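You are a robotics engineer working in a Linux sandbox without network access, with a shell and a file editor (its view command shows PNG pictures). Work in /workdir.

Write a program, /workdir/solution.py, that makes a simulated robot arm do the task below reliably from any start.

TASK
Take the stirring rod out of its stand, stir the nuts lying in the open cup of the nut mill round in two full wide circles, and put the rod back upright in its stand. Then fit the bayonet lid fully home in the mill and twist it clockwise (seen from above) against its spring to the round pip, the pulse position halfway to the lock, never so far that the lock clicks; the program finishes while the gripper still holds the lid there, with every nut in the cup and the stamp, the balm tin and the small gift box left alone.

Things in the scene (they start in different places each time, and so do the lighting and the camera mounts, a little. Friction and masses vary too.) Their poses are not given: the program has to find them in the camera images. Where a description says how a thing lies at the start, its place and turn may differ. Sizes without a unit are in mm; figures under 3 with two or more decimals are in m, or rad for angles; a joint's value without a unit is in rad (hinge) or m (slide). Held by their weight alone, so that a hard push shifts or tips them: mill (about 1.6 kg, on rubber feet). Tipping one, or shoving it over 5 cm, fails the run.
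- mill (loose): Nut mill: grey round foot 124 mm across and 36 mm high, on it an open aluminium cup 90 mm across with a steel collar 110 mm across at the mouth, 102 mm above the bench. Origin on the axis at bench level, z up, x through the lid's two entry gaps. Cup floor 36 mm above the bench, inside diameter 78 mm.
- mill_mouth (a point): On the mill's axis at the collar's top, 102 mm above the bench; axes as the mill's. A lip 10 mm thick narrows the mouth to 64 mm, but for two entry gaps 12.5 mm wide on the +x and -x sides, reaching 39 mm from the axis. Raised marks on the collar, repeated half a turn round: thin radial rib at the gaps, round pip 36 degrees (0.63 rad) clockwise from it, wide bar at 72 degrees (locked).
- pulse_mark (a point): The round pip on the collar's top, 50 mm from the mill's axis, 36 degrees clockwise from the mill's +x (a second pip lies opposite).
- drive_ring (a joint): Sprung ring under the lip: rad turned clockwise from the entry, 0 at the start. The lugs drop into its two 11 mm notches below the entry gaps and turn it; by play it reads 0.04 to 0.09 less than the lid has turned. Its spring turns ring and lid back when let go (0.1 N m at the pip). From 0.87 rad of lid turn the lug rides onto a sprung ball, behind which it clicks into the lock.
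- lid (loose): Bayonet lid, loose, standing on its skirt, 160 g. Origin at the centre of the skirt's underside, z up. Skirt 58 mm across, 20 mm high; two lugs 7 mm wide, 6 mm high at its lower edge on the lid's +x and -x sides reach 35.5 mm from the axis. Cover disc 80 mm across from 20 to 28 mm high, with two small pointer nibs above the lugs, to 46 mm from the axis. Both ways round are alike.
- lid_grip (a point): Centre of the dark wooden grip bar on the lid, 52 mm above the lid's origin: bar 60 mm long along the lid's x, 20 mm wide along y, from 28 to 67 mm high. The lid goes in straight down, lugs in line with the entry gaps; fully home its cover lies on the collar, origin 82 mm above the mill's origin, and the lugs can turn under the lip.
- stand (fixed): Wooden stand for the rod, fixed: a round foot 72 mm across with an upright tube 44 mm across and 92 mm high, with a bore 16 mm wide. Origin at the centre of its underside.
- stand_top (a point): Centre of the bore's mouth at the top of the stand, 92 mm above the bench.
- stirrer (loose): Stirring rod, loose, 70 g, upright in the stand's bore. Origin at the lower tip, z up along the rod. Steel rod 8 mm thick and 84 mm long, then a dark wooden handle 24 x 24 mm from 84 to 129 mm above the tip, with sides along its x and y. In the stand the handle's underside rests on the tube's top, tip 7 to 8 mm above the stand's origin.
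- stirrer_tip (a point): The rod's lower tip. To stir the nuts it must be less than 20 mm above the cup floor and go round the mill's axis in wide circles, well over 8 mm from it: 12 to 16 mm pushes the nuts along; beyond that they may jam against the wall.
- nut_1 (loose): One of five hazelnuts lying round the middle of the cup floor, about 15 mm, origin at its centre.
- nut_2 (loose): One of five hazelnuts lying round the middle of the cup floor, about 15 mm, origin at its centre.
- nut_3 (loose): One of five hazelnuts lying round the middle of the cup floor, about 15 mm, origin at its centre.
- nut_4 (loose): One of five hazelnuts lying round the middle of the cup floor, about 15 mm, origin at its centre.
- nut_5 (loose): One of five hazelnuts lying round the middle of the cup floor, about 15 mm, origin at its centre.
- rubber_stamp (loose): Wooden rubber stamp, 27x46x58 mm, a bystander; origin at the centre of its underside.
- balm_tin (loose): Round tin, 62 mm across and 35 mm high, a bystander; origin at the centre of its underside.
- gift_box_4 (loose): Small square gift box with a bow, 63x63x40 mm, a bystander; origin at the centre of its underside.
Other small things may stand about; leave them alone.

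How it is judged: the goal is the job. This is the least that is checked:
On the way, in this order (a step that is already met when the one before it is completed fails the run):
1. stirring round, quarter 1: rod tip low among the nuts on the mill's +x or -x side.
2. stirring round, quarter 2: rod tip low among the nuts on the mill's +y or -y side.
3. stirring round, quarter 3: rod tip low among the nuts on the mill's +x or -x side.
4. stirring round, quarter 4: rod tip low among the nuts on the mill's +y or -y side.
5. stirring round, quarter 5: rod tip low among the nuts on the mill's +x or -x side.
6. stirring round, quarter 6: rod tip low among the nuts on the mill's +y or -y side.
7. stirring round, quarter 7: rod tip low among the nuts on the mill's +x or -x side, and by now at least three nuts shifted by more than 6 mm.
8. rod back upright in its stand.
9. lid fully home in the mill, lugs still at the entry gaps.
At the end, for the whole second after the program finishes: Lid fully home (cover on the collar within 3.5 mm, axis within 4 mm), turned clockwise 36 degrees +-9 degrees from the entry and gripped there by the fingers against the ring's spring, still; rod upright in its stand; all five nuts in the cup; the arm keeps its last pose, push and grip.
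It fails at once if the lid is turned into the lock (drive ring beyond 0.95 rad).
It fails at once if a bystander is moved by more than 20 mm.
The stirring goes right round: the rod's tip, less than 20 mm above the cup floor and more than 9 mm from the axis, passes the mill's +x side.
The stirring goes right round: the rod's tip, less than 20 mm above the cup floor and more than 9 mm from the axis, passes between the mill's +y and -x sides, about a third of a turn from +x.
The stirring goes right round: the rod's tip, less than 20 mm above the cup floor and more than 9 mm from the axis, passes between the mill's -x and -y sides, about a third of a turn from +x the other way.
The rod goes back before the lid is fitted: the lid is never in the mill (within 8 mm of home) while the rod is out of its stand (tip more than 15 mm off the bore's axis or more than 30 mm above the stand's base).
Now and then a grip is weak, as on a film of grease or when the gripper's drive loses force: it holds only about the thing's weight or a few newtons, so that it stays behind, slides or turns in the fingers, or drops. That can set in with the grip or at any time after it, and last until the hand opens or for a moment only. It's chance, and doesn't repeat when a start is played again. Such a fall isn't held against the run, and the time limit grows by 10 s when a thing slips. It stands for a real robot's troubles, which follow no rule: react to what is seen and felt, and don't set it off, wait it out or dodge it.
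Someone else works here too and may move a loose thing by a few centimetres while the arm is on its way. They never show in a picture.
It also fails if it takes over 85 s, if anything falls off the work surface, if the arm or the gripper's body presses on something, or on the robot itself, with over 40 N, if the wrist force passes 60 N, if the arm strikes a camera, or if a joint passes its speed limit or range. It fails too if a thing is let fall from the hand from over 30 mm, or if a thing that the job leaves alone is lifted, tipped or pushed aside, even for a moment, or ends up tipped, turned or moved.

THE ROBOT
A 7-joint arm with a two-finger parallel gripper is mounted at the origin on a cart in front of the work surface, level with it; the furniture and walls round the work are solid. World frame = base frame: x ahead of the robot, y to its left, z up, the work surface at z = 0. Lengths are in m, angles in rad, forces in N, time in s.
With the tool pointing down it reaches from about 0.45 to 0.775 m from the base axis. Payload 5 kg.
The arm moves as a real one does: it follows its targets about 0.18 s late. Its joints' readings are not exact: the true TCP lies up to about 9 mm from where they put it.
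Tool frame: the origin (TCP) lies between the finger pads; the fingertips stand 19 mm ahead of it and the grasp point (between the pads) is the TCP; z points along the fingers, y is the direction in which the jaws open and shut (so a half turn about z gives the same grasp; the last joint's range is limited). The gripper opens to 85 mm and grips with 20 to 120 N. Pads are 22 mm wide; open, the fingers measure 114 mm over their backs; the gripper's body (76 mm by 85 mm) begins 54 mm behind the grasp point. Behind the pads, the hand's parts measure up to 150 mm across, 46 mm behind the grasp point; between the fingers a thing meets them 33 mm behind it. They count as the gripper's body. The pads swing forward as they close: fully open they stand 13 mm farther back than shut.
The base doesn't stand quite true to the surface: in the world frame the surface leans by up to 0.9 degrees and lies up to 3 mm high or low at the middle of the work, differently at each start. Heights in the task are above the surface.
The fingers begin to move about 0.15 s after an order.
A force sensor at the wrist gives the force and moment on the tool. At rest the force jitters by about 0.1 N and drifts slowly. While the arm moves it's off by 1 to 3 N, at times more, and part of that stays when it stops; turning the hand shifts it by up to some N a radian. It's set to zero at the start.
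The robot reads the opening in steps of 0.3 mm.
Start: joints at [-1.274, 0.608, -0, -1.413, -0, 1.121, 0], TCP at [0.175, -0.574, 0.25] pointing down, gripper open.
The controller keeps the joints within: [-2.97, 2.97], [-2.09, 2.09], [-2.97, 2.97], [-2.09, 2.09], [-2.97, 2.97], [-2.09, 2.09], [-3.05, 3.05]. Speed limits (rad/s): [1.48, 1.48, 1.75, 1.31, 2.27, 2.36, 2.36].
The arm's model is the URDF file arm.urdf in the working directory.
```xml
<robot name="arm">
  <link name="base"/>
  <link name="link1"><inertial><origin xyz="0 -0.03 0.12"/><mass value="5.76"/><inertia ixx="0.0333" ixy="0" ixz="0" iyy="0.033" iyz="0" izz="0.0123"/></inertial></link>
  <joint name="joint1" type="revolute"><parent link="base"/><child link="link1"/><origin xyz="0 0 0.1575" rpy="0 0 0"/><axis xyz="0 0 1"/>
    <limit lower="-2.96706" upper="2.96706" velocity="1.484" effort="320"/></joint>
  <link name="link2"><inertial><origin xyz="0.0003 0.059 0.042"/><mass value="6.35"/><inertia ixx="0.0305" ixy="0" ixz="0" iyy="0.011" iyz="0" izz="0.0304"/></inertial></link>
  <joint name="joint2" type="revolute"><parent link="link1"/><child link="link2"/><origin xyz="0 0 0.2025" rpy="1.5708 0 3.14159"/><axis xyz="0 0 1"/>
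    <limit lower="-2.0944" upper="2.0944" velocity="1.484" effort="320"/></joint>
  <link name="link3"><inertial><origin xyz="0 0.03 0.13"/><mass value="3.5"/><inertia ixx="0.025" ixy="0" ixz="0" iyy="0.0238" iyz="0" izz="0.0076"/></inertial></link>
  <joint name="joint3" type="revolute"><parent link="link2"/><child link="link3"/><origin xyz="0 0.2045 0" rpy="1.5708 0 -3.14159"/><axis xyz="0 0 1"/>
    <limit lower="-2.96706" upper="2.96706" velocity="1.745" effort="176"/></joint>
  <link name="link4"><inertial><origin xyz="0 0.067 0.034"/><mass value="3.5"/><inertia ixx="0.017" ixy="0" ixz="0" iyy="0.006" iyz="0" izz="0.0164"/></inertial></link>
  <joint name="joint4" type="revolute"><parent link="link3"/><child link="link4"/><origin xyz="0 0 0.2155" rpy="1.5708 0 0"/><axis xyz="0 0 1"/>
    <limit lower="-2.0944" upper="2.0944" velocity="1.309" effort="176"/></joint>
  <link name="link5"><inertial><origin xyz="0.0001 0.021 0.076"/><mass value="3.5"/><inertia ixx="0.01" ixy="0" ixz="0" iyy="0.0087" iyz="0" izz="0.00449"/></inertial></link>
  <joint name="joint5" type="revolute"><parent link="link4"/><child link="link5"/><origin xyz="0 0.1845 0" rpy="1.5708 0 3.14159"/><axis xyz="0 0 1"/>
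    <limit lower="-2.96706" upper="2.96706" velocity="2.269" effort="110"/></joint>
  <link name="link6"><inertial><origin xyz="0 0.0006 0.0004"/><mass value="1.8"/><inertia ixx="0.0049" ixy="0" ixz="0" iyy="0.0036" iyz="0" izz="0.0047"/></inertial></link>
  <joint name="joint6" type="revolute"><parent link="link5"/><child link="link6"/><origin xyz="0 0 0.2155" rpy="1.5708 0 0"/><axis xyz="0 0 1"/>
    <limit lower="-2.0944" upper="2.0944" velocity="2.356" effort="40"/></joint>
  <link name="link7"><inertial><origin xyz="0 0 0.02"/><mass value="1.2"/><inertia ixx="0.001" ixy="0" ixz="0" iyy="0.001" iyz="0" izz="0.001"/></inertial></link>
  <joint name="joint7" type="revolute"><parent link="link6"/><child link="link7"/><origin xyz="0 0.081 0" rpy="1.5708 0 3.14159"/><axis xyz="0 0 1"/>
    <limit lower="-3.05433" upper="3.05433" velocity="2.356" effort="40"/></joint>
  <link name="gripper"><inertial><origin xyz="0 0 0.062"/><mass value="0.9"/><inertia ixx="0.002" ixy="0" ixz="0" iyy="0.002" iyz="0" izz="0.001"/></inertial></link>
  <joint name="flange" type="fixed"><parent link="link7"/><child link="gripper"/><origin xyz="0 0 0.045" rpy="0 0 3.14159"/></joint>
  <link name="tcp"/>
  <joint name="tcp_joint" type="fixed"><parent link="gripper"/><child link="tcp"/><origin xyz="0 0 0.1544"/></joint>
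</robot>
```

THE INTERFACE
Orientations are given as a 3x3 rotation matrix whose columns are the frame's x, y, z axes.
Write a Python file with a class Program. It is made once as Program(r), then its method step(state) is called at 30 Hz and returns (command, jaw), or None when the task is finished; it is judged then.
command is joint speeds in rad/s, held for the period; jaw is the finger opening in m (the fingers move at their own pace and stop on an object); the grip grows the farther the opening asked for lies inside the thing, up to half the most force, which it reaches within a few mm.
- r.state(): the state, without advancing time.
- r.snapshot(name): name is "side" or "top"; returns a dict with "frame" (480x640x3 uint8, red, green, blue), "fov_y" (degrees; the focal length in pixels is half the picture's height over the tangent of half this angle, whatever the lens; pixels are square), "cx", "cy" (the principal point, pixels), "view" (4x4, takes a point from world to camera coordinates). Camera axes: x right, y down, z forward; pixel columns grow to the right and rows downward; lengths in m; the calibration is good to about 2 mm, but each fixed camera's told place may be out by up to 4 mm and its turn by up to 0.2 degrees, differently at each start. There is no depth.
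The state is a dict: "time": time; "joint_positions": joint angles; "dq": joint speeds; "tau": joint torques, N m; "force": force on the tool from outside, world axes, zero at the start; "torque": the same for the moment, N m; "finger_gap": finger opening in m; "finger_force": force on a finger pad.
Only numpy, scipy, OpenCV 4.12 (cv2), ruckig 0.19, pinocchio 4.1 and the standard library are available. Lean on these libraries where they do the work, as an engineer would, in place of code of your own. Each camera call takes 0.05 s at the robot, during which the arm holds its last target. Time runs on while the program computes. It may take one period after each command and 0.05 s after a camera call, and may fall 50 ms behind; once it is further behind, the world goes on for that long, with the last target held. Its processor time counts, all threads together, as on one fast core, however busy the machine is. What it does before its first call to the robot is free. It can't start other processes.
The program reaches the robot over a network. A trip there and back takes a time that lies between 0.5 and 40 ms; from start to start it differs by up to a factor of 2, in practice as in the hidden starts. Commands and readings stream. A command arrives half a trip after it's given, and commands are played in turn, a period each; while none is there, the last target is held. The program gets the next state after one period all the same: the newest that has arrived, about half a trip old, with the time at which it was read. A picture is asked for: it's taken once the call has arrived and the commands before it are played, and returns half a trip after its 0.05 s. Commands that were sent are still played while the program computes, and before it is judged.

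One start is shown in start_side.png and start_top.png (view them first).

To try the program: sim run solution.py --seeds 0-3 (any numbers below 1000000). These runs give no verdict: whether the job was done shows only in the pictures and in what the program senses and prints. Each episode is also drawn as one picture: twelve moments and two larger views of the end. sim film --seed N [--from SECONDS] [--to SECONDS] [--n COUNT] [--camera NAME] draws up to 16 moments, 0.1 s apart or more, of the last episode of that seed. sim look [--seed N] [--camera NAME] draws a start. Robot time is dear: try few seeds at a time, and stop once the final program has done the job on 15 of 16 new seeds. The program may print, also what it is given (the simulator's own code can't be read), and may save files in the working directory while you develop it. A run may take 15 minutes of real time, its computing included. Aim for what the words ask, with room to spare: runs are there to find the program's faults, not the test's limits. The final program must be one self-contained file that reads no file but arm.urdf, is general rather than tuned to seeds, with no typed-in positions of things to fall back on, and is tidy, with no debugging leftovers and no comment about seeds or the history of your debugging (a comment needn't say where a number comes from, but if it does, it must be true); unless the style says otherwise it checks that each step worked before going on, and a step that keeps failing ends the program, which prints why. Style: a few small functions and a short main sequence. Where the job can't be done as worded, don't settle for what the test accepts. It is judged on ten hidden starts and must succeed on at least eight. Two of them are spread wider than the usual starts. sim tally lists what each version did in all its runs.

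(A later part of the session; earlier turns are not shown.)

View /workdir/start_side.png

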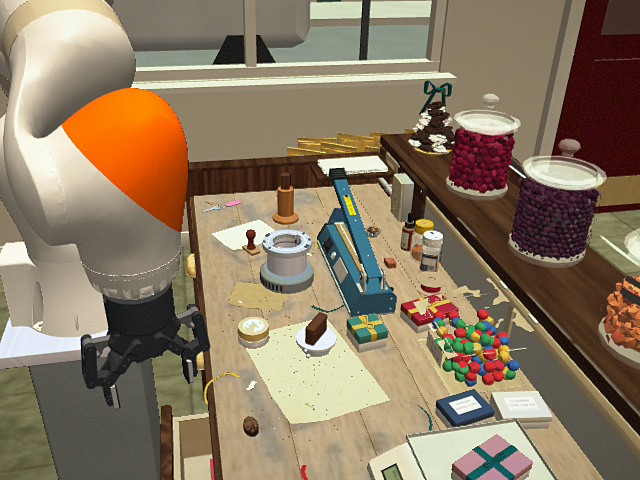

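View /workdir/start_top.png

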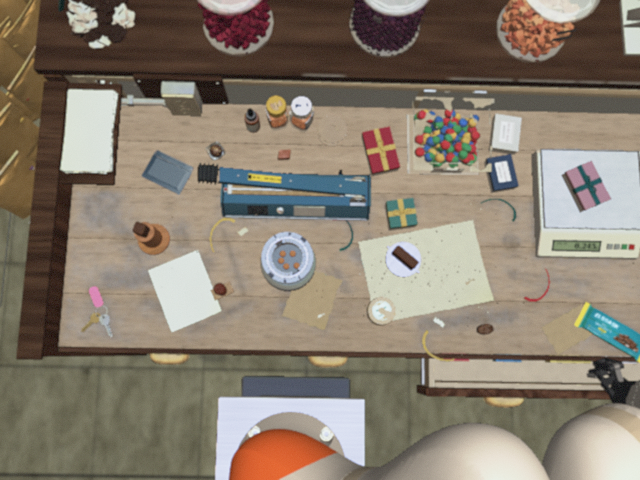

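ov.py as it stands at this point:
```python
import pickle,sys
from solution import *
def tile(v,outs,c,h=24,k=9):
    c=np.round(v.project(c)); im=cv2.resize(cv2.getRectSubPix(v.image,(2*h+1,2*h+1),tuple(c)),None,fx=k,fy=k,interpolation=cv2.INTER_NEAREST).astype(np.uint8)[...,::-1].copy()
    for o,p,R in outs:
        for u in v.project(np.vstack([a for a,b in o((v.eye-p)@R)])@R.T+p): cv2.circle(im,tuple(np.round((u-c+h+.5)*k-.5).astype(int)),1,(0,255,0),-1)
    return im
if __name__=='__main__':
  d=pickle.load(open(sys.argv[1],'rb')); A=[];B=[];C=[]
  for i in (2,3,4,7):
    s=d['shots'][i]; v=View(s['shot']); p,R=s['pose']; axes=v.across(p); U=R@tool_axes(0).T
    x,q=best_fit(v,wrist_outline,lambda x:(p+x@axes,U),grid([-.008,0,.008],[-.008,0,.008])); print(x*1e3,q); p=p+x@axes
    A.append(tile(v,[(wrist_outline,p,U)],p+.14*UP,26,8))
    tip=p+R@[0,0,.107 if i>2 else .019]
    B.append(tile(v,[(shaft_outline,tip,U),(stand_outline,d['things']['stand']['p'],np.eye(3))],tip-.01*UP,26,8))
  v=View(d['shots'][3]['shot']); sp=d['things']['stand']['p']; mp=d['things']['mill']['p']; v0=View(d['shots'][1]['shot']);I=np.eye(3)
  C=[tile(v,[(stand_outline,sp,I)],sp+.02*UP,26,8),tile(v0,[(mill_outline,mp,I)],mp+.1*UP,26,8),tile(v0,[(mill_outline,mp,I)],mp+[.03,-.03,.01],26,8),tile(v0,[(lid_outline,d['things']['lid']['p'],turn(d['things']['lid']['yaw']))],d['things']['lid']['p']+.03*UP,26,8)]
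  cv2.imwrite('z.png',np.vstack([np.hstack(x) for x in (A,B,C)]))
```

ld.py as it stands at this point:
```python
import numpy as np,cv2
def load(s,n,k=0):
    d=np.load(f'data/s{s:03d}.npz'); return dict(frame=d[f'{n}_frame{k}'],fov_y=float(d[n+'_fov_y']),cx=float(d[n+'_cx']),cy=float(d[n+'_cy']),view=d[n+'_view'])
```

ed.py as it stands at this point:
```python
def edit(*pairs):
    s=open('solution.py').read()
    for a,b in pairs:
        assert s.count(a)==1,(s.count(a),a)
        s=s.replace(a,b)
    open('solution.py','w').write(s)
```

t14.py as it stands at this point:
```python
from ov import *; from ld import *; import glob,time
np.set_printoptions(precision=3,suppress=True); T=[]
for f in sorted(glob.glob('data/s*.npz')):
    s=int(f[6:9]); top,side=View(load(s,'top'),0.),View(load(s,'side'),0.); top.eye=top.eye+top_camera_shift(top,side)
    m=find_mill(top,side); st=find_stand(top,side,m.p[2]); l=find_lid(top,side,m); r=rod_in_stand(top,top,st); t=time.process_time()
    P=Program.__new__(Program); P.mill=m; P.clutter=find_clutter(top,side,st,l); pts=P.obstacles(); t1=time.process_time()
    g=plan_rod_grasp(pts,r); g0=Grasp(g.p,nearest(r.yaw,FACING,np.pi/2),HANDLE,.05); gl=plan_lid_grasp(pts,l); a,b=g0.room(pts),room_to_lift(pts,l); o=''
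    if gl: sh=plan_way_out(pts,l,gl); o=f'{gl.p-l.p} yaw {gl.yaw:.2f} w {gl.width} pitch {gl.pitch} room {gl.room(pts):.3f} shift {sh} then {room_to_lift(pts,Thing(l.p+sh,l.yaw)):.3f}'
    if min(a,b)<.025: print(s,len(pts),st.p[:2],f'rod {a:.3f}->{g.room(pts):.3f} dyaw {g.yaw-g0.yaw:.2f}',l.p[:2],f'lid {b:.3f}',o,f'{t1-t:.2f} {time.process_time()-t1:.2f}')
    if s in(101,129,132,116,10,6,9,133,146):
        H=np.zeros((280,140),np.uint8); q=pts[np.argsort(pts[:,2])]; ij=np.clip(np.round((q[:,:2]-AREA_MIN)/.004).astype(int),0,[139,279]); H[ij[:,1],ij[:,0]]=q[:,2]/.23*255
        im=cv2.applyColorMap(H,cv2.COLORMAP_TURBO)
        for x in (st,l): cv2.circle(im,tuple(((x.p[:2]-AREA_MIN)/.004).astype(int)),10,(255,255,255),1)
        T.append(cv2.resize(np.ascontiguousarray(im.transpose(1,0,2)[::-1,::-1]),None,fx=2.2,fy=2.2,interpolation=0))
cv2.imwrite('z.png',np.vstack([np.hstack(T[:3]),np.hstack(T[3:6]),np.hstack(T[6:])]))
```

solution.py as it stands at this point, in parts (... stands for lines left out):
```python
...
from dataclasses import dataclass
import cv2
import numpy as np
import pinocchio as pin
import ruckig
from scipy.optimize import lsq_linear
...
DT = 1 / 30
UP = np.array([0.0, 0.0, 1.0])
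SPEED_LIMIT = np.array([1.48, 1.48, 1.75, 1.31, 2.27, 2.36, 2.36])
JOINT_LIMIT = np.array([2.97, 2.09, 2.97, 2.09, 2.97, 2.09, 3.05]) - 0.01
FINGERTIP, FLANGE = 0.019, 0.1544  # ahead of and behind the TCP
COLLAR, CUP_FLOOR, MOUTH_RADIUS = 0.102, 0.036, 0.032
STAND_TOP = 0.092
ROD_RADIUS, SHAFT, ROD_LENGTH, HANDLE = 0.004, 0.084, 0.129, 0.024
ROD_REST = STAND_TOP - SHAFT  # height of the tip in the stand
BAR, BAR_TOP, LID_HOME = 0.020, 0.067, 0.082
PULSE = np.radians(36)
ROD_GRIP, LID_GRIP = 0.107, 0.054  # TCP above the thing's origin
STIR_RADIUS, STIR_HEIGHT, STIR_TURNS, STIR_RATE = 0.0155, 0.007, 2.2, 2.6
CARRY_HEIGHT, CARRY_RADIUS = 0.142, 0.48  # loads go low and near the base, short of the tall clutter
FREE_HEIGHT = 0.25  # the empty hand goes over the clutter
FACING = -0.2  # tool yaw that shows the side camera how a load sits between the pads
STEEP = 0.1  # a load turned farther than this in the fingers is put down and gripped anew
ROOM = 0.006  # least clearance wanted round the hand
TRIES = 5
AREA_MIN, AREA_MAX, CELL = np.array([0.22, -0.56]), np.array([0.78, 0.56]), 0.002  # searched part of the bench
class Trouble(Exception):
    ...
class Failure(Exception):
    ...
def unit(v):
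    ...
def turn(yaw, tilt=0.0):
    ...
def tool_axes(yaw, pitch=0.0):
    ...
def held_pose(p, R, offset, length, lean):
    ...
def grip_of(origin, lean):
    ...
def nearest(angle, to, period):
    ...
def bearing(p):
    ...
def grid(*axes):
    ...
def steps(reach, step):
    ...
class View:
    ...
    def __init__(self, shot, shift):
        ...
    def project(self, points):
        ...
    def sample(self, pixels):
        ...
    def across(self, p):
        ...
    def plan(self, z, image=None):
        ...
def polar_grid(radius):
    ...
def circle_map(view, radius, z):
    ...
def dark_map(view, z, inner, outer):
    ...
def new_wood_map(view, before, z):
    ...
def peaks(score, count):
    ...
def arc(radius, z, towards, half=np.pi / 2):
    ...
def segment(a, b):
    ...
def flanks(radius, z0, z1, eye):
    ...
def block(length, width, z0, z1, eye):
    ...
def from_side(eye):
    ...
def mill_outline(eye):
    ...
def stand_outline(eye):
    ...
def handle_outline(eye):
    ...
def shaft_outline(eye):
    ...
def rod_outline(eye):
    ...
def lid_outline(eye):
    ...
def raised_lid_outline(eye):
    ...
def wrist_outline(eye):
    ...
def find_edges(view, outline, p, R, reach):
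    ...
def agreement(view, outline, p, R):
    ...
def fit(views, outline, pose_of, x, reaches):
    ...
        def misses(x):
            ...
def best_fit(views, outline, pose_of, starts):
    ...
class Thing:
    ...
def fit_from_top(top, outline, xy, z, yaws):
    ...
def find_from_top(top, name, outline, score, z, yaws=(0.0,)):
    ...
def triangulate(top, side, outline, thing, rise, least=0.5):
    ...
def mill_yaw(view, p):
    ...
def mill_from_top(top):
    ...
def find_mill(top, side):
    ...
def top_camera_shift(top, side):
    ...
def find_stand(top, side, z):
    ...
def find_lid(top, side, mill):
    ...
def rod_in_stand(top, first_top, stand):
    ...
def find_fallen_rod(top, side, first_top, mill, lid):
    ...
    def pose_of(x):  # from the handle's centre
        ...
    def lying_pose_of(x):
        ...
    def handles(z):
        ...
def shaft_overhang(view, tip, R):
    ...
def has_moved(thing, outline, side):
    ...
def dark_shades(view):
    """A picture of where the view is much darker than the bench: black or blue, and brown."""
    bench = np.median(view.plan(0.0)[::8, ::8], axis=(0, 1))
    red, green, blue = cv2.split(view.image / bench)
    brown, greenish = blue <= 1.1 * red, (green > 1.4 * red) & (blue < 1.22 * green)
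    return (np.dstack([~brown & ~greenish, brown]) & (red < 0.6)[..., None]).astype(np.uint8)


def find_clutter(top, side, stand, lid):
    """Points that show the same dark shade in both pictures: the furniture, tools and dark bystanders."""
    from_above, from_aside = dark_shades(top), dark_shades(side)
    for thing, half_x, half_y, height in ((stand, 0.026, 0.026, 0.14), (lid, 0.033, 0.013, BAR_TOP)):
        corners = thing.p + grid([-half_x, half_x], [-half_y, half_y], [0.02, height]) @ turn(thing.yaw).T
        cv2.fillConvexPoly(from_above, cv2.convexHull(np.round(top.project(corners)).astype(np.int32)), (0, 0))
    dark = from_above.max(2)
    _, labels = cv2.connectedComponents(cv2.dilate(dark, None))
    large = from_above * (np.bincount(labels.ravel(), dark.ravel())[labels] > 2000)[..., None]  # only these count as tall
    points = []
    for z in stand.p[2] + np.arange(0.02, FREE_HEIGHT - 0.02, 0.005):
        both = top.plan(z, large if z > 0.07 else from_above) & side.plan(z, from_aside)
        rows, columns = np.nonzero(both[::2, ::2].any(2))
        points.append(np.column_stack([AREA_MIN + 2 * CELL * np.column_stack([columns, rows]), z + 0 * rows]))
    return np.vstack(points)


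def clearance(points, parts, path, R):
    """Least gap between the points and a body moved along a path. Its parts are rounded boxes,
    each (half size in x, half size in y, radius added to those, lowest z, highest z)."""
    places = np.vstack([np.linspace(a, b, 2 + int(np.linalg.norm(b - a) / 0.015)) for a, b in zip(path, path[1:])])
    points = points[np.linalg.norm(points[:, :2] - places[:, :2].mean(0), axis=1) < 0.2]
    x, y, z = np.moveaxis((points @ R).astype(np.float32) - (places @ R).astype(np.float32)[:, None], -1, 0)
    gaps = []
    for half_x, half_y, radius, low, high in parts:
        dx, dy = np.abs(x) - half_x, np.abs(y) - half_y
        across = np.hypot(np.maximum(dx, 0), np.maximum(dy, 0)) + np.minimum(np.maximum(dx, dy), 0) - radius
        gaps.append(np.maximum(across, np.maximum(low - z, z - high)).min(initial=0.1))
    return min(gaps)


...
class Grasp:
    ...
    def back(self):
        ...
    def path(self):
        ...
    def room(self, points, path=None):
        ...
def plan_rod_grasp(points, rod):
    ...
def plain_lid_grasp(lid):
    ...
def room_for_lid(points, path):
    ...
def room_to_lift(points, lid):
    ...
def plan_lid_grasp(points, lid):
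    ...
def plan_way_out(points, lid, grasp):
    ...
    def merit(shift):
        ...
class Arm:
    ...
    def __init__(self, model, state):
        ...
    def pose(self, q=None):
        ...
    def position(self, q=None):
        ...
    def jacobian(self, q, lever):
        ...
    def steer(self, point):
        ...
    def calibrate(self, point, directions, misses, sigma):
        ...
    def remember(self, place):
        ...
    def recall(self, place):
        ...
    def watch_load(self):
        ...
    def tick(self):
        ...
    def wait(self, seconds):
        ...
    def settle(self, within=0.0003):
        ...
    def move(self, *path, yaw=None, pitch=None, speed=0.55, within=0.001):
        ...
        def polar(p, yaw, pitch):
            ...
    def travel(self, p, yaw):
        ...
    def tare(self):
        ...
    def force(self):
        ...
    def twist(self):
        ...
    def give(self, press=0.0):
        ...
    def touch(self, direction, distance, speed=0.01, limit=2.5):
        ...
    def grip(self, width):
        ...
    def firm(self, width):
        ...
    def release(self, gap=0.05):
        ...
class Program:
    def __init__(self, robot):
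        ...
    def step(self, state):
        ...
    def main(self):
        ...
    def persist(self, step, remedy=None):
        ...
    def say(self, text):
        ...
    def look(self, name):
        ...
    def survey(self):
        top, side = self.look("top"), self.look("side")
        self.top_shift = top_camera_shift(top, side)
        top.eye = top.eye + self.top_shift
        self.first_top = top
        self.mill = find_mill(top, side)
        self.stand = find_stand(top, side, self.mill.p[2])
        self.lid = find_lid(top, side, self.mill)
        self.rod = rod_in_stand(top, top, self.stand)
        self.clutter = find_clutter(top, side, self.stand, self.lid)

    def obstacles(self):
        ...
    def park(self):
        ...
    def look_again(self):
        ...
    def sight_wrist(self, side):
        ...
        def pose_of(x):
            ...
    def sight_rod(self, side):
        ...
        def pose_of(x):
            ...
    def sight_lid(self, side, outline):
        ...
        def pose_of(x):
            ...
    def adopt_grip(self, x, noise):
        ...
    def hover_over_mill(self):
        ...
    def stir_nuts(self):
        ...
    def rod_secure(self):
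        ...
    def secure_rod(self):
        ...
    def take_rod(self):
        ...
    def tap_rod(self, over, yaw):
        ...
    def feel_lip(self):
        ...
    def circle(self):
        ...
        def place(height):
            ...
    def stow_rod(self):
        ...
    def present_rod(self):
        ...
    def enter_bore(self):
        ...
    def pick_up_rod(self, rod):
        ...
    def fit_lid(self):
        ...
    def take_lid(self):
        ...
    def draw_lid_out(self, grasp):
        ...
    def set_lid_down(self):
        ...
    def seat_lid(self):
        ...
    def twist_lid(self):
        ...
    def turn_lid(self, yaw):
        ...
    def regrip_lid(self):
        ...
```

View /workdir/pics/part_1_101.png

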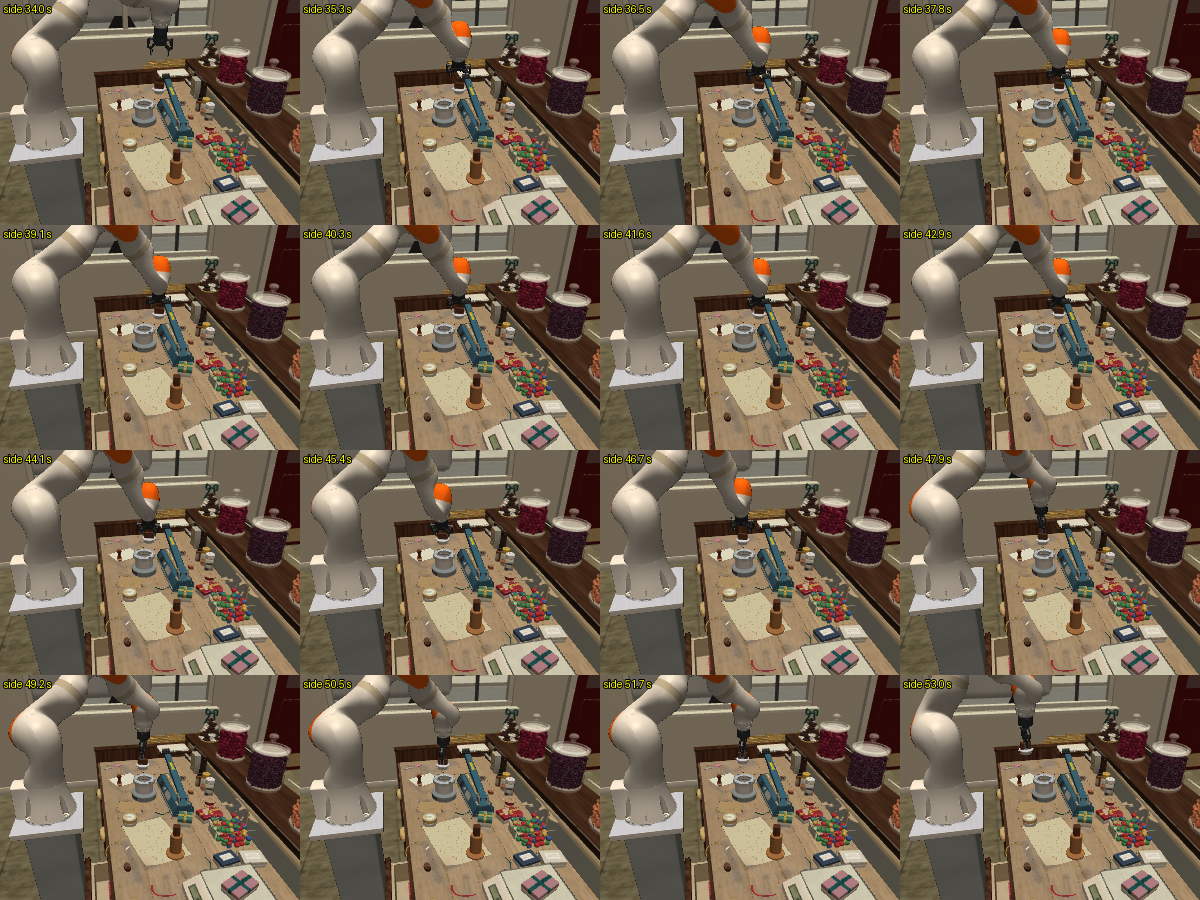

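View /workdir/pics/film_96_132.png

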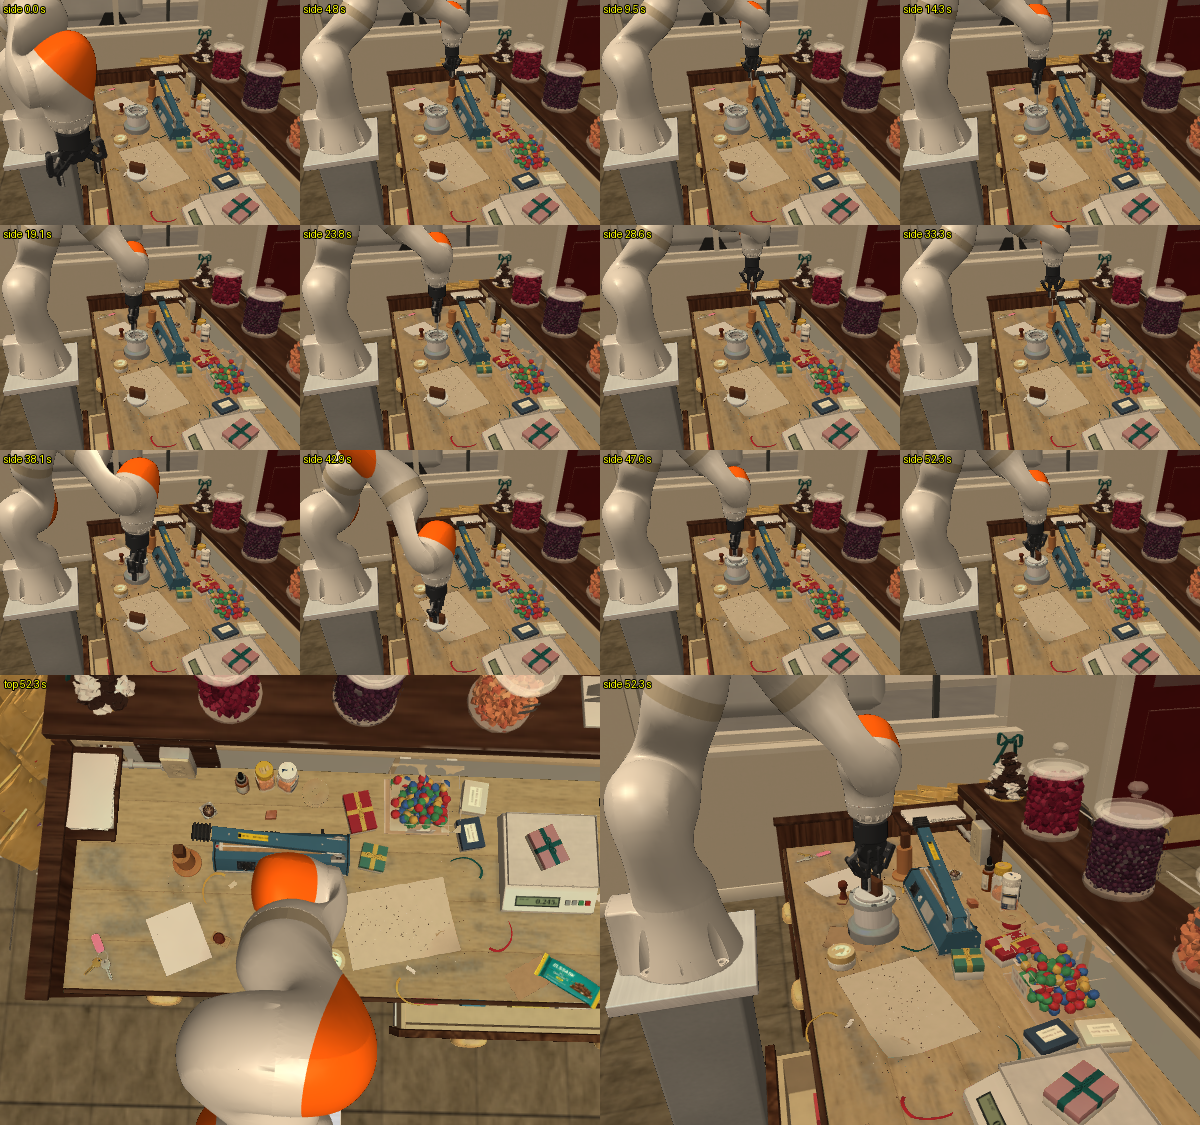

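```bash
cd /workdir && cat > t18.py <<'E'
from ov import *; from ld import *; import glob
np.set_printoptions(precision=3,suppress=True); T=[]
for f in sorted(glob.glob('data/s*.npz')):
    s=int(f[6:9]); top=View(load(s,'top'),0.)
    (a,va),(b,vb)=peaks(circle_map(top,0.031,0.035),2)
    u=top.project(np.append(a,.035)).astype(int); im=top.image.astype(np.uint8)[...,::-1]
    T.append(cv2.resize(im[max(u[1]-25,0):u[1]+25,max(0,u[0]-25):u[0]+25],(80,80))); print(s,a,round(va,2),b,round(vb,2),end=' | ' if len(T)%2 else '\n')
cv2.imwrite('z.png',np.vstack([np.hstack(T[i:i+16]) for i in range(0,64,16)]))
E
python t18.py
```

View /workdir/z.png

```text
0 [ 0.328 -0.156] 0.61 [ 0.438 -0.094] 0.53 | 1 [ 0.324 -0.12 ] 0.75 [0.456 0.148] 0.6
2 [0.478 0.03 ] 0.61 [ 0.386 -0.21 ] 0.55 | 3 [ 0.368 -0.21 ] 0.58 [ 0.456 -0.12 ] 0.57
4 [ 0.394 -0.184] 0.63 [ 0.486 -0.238] 0.56 | 5 [ 0.444 -0.074] 0.63 [0.486 0.288] 0.6
6 [ 0.344 -0.148] 0.62 [0.402 0.224] 0.58 | 7 [ 0.298 -0.036] 0.61 [ 0.366 -0.2  ] 0.56
8 [ 0.434 -0.112] 0.62 [0.42  0.242] 0.61 | 9 [ 0.45  -0.014] 0.62 [ 0.39  -0.164] 0.62
10 [ 0.34  -0.132] 0.8 [ 0.438 -0.3  ] 0.53 | 11 [ 0.342 -0.114] 0.7 [0.466 0.118] 0.62
12 [0.456 0.02 ] 0.64 [ 0.34  -0.174] 0.57 | 13 [ 0.364 -0.206] 0.63 [ 0.444 -0.096] 0.58
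14 [0.442 0.002] 0.57 [ 0.358 -0.176] 0.5 | 15 [0.456 0.154] 0.64 [ 0.334 -0.174] 0.6
100 [ 0.362 -0.158] 0.59 [0.452 0.078] 0.59 | 101 [0.464 0.05 ] 0.59 [0.604 0.36 ] 0.57
102 [ 0.33 -0.16] 0.6 [0.46 0.04] 0.58 | 103 [0.384 0.238] 0.58 [ 0.454 -0.054] 0.55
104 [0.452 0.15 ] 0.59 [ 0.354 -0.17 ] 0.51 | 105 [ 0.342 -0.13 ] 0.73 [ 0.45 -0.27] 0.59
106 [ 0.352 -0.13 ] 0.8 [0.44 0.09] 0.62 | 107 [0.458 0.076] 0.59 [ 0.362 -0.152] 0.56
108 [ 0.44  -0.088] 0.59 [0.494 0.314] 0.57 | 109 [ 0.392 -0.162] 0.62 [0.536 0.36 ] 0.57
110 [ 0.334 -0.21 ] 0.55 [ 0.566 -0.228] 0.51 | 111 [ 0.448 -0.012] 0.58 [ 0.37  -0.214] 0.56
112 [ 0.34  -0.184] 0.64 [0.46  0.022] 0.58 | 113 [ 0.346 -0.11 ] 0.71 [0.448 0.116] 0.57
114 [0.436 0.016] 0.63 [ 0.312 -0.172] 0.63 | 115 [ 0.486 -0.27 ] 0.61 [ 0.444 -0.034] 0.55
116 [ 0.456 -0.006] 0.58 [ 0.346 -0.186] 0.54 | 117 [ 0.384 -0.258] 0.56 [0.462 0.092] 0.52
118 [ 0.382 -0.172] 0.55 [ 0.474 -0.002] 0.52 | 119 [ 0.372 -0.152] 0.65 [0.46  0.088] 0.63
120 [ 0.326 -0.202] 0.62 [0.46  0.082] 0.6 | 121 [ 0.48  -0.024] 0.52 [ 0.358 -0.188] 0.5
122 [ 0.328 -0.162] 0.59 [ 0.45  -0.068] 0.54 | 123 [ 0.362 -0.164] 0.53 [ 0.47 -0.3 ] 0.52
124 [ 0.37 -0.14] 0.66 [0.47  0.142] 0.61 | 125 [0.474 0.04 ] 0.62 [ 0.322 -0.16 ] 0.58
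126 [ 0.386 -0.2  ] 0.56 [ 0.428 -0.066] 0.53 | 127 [ 0.37  -0.156] 0.6 [ 0.442 -0.03 ] 0.55
128 [ 0.33  -0.194] 0.56 [ 0.462 -0.008] 0.56 | 129 [ 0.31  -0.216] 0.62 [ 0.444 -0.106] 0.61
130 [ 0.386 -0.2  ] 0.7 [0.444 0.07 ] 0.59 | 131 [ 0.358 -0.146] 0.57 [ 0.44  -0.048] 0.56
132 [ 0.338 -0.132] 0.77 [ 0.372 -0.344] 0.45 | 133 [0.444 0.07 ] 0.58 [ 0.39 -0.14] 0.55
134 [ 0.338 -0.134] 0.71 [0.444 0.18 ] 0.55 | 135 [ 0.328 -0.126] 0.76 [ 0.452 -0.036] 0.5
136 [0.458 0.026] 0.58 [0.494 0.288] 0.56 | 137 [ 0.322 -0.144] 0.65 [0.442 0.064] 0.64
138 [ 0.34  -0.176] 0.52 [0.444 0.018] 0.51 | 139 [ 0.404 -0.166] 0.59 [ 0.482 -0.27 ] 0.58
140 [ 0.3   -0.114] 0.78 [0.458 0.012] 0.55 | 141 [0.456 0.118] 0.64 [ 0.654 -0.474] 0.47
142 [ 0.448 -0.02 ] 0.64 [ 0.358 -0.198] 0.63 | 143 [ 0.312 -0.212] 0.62 [ 0.432 -0.12 ] 0.59
144 [ 0.446 -0.026] 0.73 [ 0.456 -0.322] 0.57 | 145 [0.436 0.042] 0.61 [ 0.446 -0.326] 0.58
146 [0.48  0.332] 0.58 [ 0.34  -0.164] 0.56 | 147 [0.428 0.058] 0.64 [ 0.364 -0.216] 0.54
```

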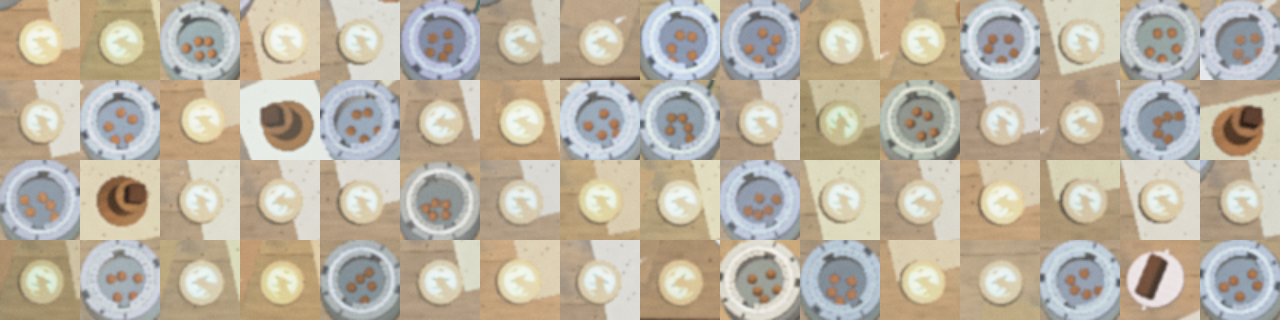

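```bash
cd /workdir && python - <<'E'
from ed import edit
edit(('''    """A picture of where the view is much darker than the bench: black or blue, and brown."""''',
'''    """A picture of where the view is much darker than the bench: black or blue, brown, and green."""'''),
("np.dstack([~brown & ~greenish, brown])","np.dstack([~brown & ~greenish, brown, greenish])"),
("astype(np.int32)), (0, 0))\n    dark = from_above.max(2)","astype(np.int32)), (0, 0, 0))\n    dark = from_above[..., :2].max(2)"),
("large = from_above * (np.bincount(labels.ravel(), dark.ravel())[labels] > 2000)[..., None]","large = from_above * (dark * (np.bincount(labels.ravel(), dark.ravel())[labels] > 2000))[..., None]"),
('''def clearance(points''','''def find_tin(top, known):
    """Points on the rim of the balm tin, which is too pale to count as clutter."""
    z = known[0].p[2] + 0.035
    places = [xy for xy, _ in peaks(circle_map(top, 0.031, z), 5) if all(np.linalg.norm(xy - t.p[:2]) > 0.06 for t in known)]
    return np.append(places[0], 0) + arc(0.031, z, UP, np.pi)[0] if places else np.empty((0, 3))


def clearance(points'''),
("        self.clutter = find_clutter(top, side, self.stand, self.lid)","        tin = find_tin(top, [self.mill, self.stand, self.lid])\n        self.clutter = np.vstack([find_clutter(top, side, self.stand, self.lid), tin])"),
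)
E
sed -i 's/P.clutter=find_clutter(top,side,st,l)/tin=find_tin(top,[m,st,l]); TN.append(tin.mean(0)); P.clutter=np.vstack([find_clutter(top,side,st,l),tin])/; s/T=\[\]$/T=[];TN=[]/' t14.py; echo 'print(np.min(TN,0),np.max(TN,0))' >> t14.py; python t14.py
```

```text
0 79729 [ 0.454 -0.359] rod 0.100->0.100 dyaw 0.00 [0.543 0.272] lid 0.017  0.21 0.06
2 93075 [0.433 0.324] rod 0.072->0.072 dyaw 0.00 [ 0.592 -0.258] lid 0.013  0.18 0.08
7 83293 [ 0.367 -0.203] rod 0.057->0.057 dyaw 0.00 [0.605 0.324] lid 0.002 [-0.003 -0.018  0.06 ] yaw 1.39 w 0.02 pitch 0.0 room 0.023 shift [-0.053 -0.028  0.   ] then 0.034 0.18 0.80
9 93451 [0.36  0.356] rod 0.050->0.050 dyaw -0.00 [ 0.499 -0.222] lid 0.012  0.18 0.09
12 92726 [ 0.324 -0.379] rod 0.038->0.038 dyaw -0.00 [0.478 0.398] lid 0.016  0.18 0.09
15 95989 [0.553 0.319] rod 0.018->0.018 dyaw 0.00 [ 0.576 -0.363] lid 0.027  0.20 0.06
101 93506 [ 0.494 -0.389] rod 0.095->0.095 dyaw 0.00 [0.607 0.373] lid -0.038 [-0.002 -0.005  0.06 ] yaw 1.25 w 0.06 pitch 0.5 room 0.004 shift [-0.1    0.005  0.   ] then 0.023 0.21 1.02
104 90422 [ 0.493 -0.36 ] rod 0.091->0.091 dyaw 0.00 [0.512 0.366] lid 0.004 [-0.007 -0.017  0.06 ] yaw 1.19 w 0.02 pitch 0.0 room 0.022 shift [-0.049 -0.035  0.   ] then 0.061 0.19 1.15
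105 88339 [ 0.446 -0.267] rod 0.076->0.076 dyaw 0.00 [0.583 0.324] lid 0.001 [ 0.009 -0.016  0.06 ] yaw -1.05 w 0.02 pitch -0.0 room 0.014 shift [-0.052 -0.029  0.   ] then 0.034 0.19 0.85
106 102673 [0.457 0.407] rod 0.010->0.036 dyaw 1.57 [ 0.356 -0.242] lid 0.037  0.19 0.25
109 84887 [ 0.433 -0.415] rod 0.100->0.100 dyaw -0.00 [0.546 0.362] lid -0.017 [-0.    -0.018  0.06 ] yaw 1.55 w 0.02 pitch 0.25 room 0.013 shift [-0.05  -0.033  0.   ] then 0.020 0.17 0.81
110 77190 [0.553 0.296] rod 0.001->0.030 dyaw 1.57 [ 0.571 -0.24 ] lid 0.006 [ 0.    -0.005  0.06 ] yaw -1.49 w 0.06 pitch -0.0 room 0.022 shift [-0.037 -0.047  0.   ] then 0.027 0.17 0.80
111 85604 [0.385 0.357] rod 0.051->0.051 dyaw 0.00 [ 0.325 -0.337] lid 0.016  0.18 0.05
112 81752 [ 0.488 -0.331] rod 0.086->0.086 dyaw 0.00 [0.391 0.274] lid 0.021  0.18 0.02
114 84952 [0.394 0.148] rod 0.032->0.032 dyaw 0.00 [ 0.421 -0.174] lid 0.015  0.18 0.07
119 86777 [ 0.389 -0.413] rod 0.086->0.086 dyaw 0.00 [0.58  0.364] lid -0.031 [-0.006 -0.017  0.06 ] yaw 1.22 w 0.02 pitch 0.25 room 0.012 shift [-0.051 -0.032  0.   ] then 0.023 0.20 1.02
124 109047 [0.521 0.342] rod 0.024->0.024 dyaw 0.00 [ 0.459 -0.375] lid 0.067  0.18 0.06
129 86684 [ 0.443 -0.253] rod 0.040->0.040 dyaw -0.00 [0.588 0.244] lid -0.019 [-0.001  0.005  0.06 ] yaw 1.87 w 0.06 pitch -0.25 room 0.018 shift [-0.098  0.021  0.   ] then 0.045 0.17 0.83
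132 82479 [0.563 0.233] rod -0.018->0.003 dyaw -1.57 [ 0.361 -0.352] lid 0.046  0.19 0.12
133 69972 [ 0.428 -0.369] rod 0.100->0.100 dyaw 0.00 [0.556 0.383] lid -0.014 [-0.01  -0.015  0.06 ] yaw 0.97 w 0.02 pitch 0.25 room 0.017 shift [-0.049 -0.034  0.   ] then 0.040 0.17 0.83
135 73601 [ 0.472 -0.404] rod 0.100->0.100 dyaw 0.00 [0.567 0.317] lid 0.010  0.18 0.05
136 90212 [ 0.39  -0.372] rod 0.080->0.080 dyaw 0.00 [0.506 0.292] lid 0.023  0.18 0.05
138 83156 [0.469 0.441] rod -0.001->0.015 dyaw 1.87 [ 0.457 -0.384] lid 0.071  0.18 0.22
140 79101 [0.537 0.39 ] rod 0.011->0.012 dyaw -0.30 [ 0.385 -0.193] lid 0.041  0.17 0.21
145 81279 [ 0.449 -0.322] rod 0.095->0.095 dyaw 0.00 [0.46  0.403] lid -0.002 [-0.001  0.005  0.06 ] yaw 1.84 w 0.06 pitch -0.0 room 0.025 shift [-0.045 -0.04   0.   ] then 0.037 0.19 0.99
[ 0.295 -0.474  0.023] [ 0.655 -0.028  0.042]
```

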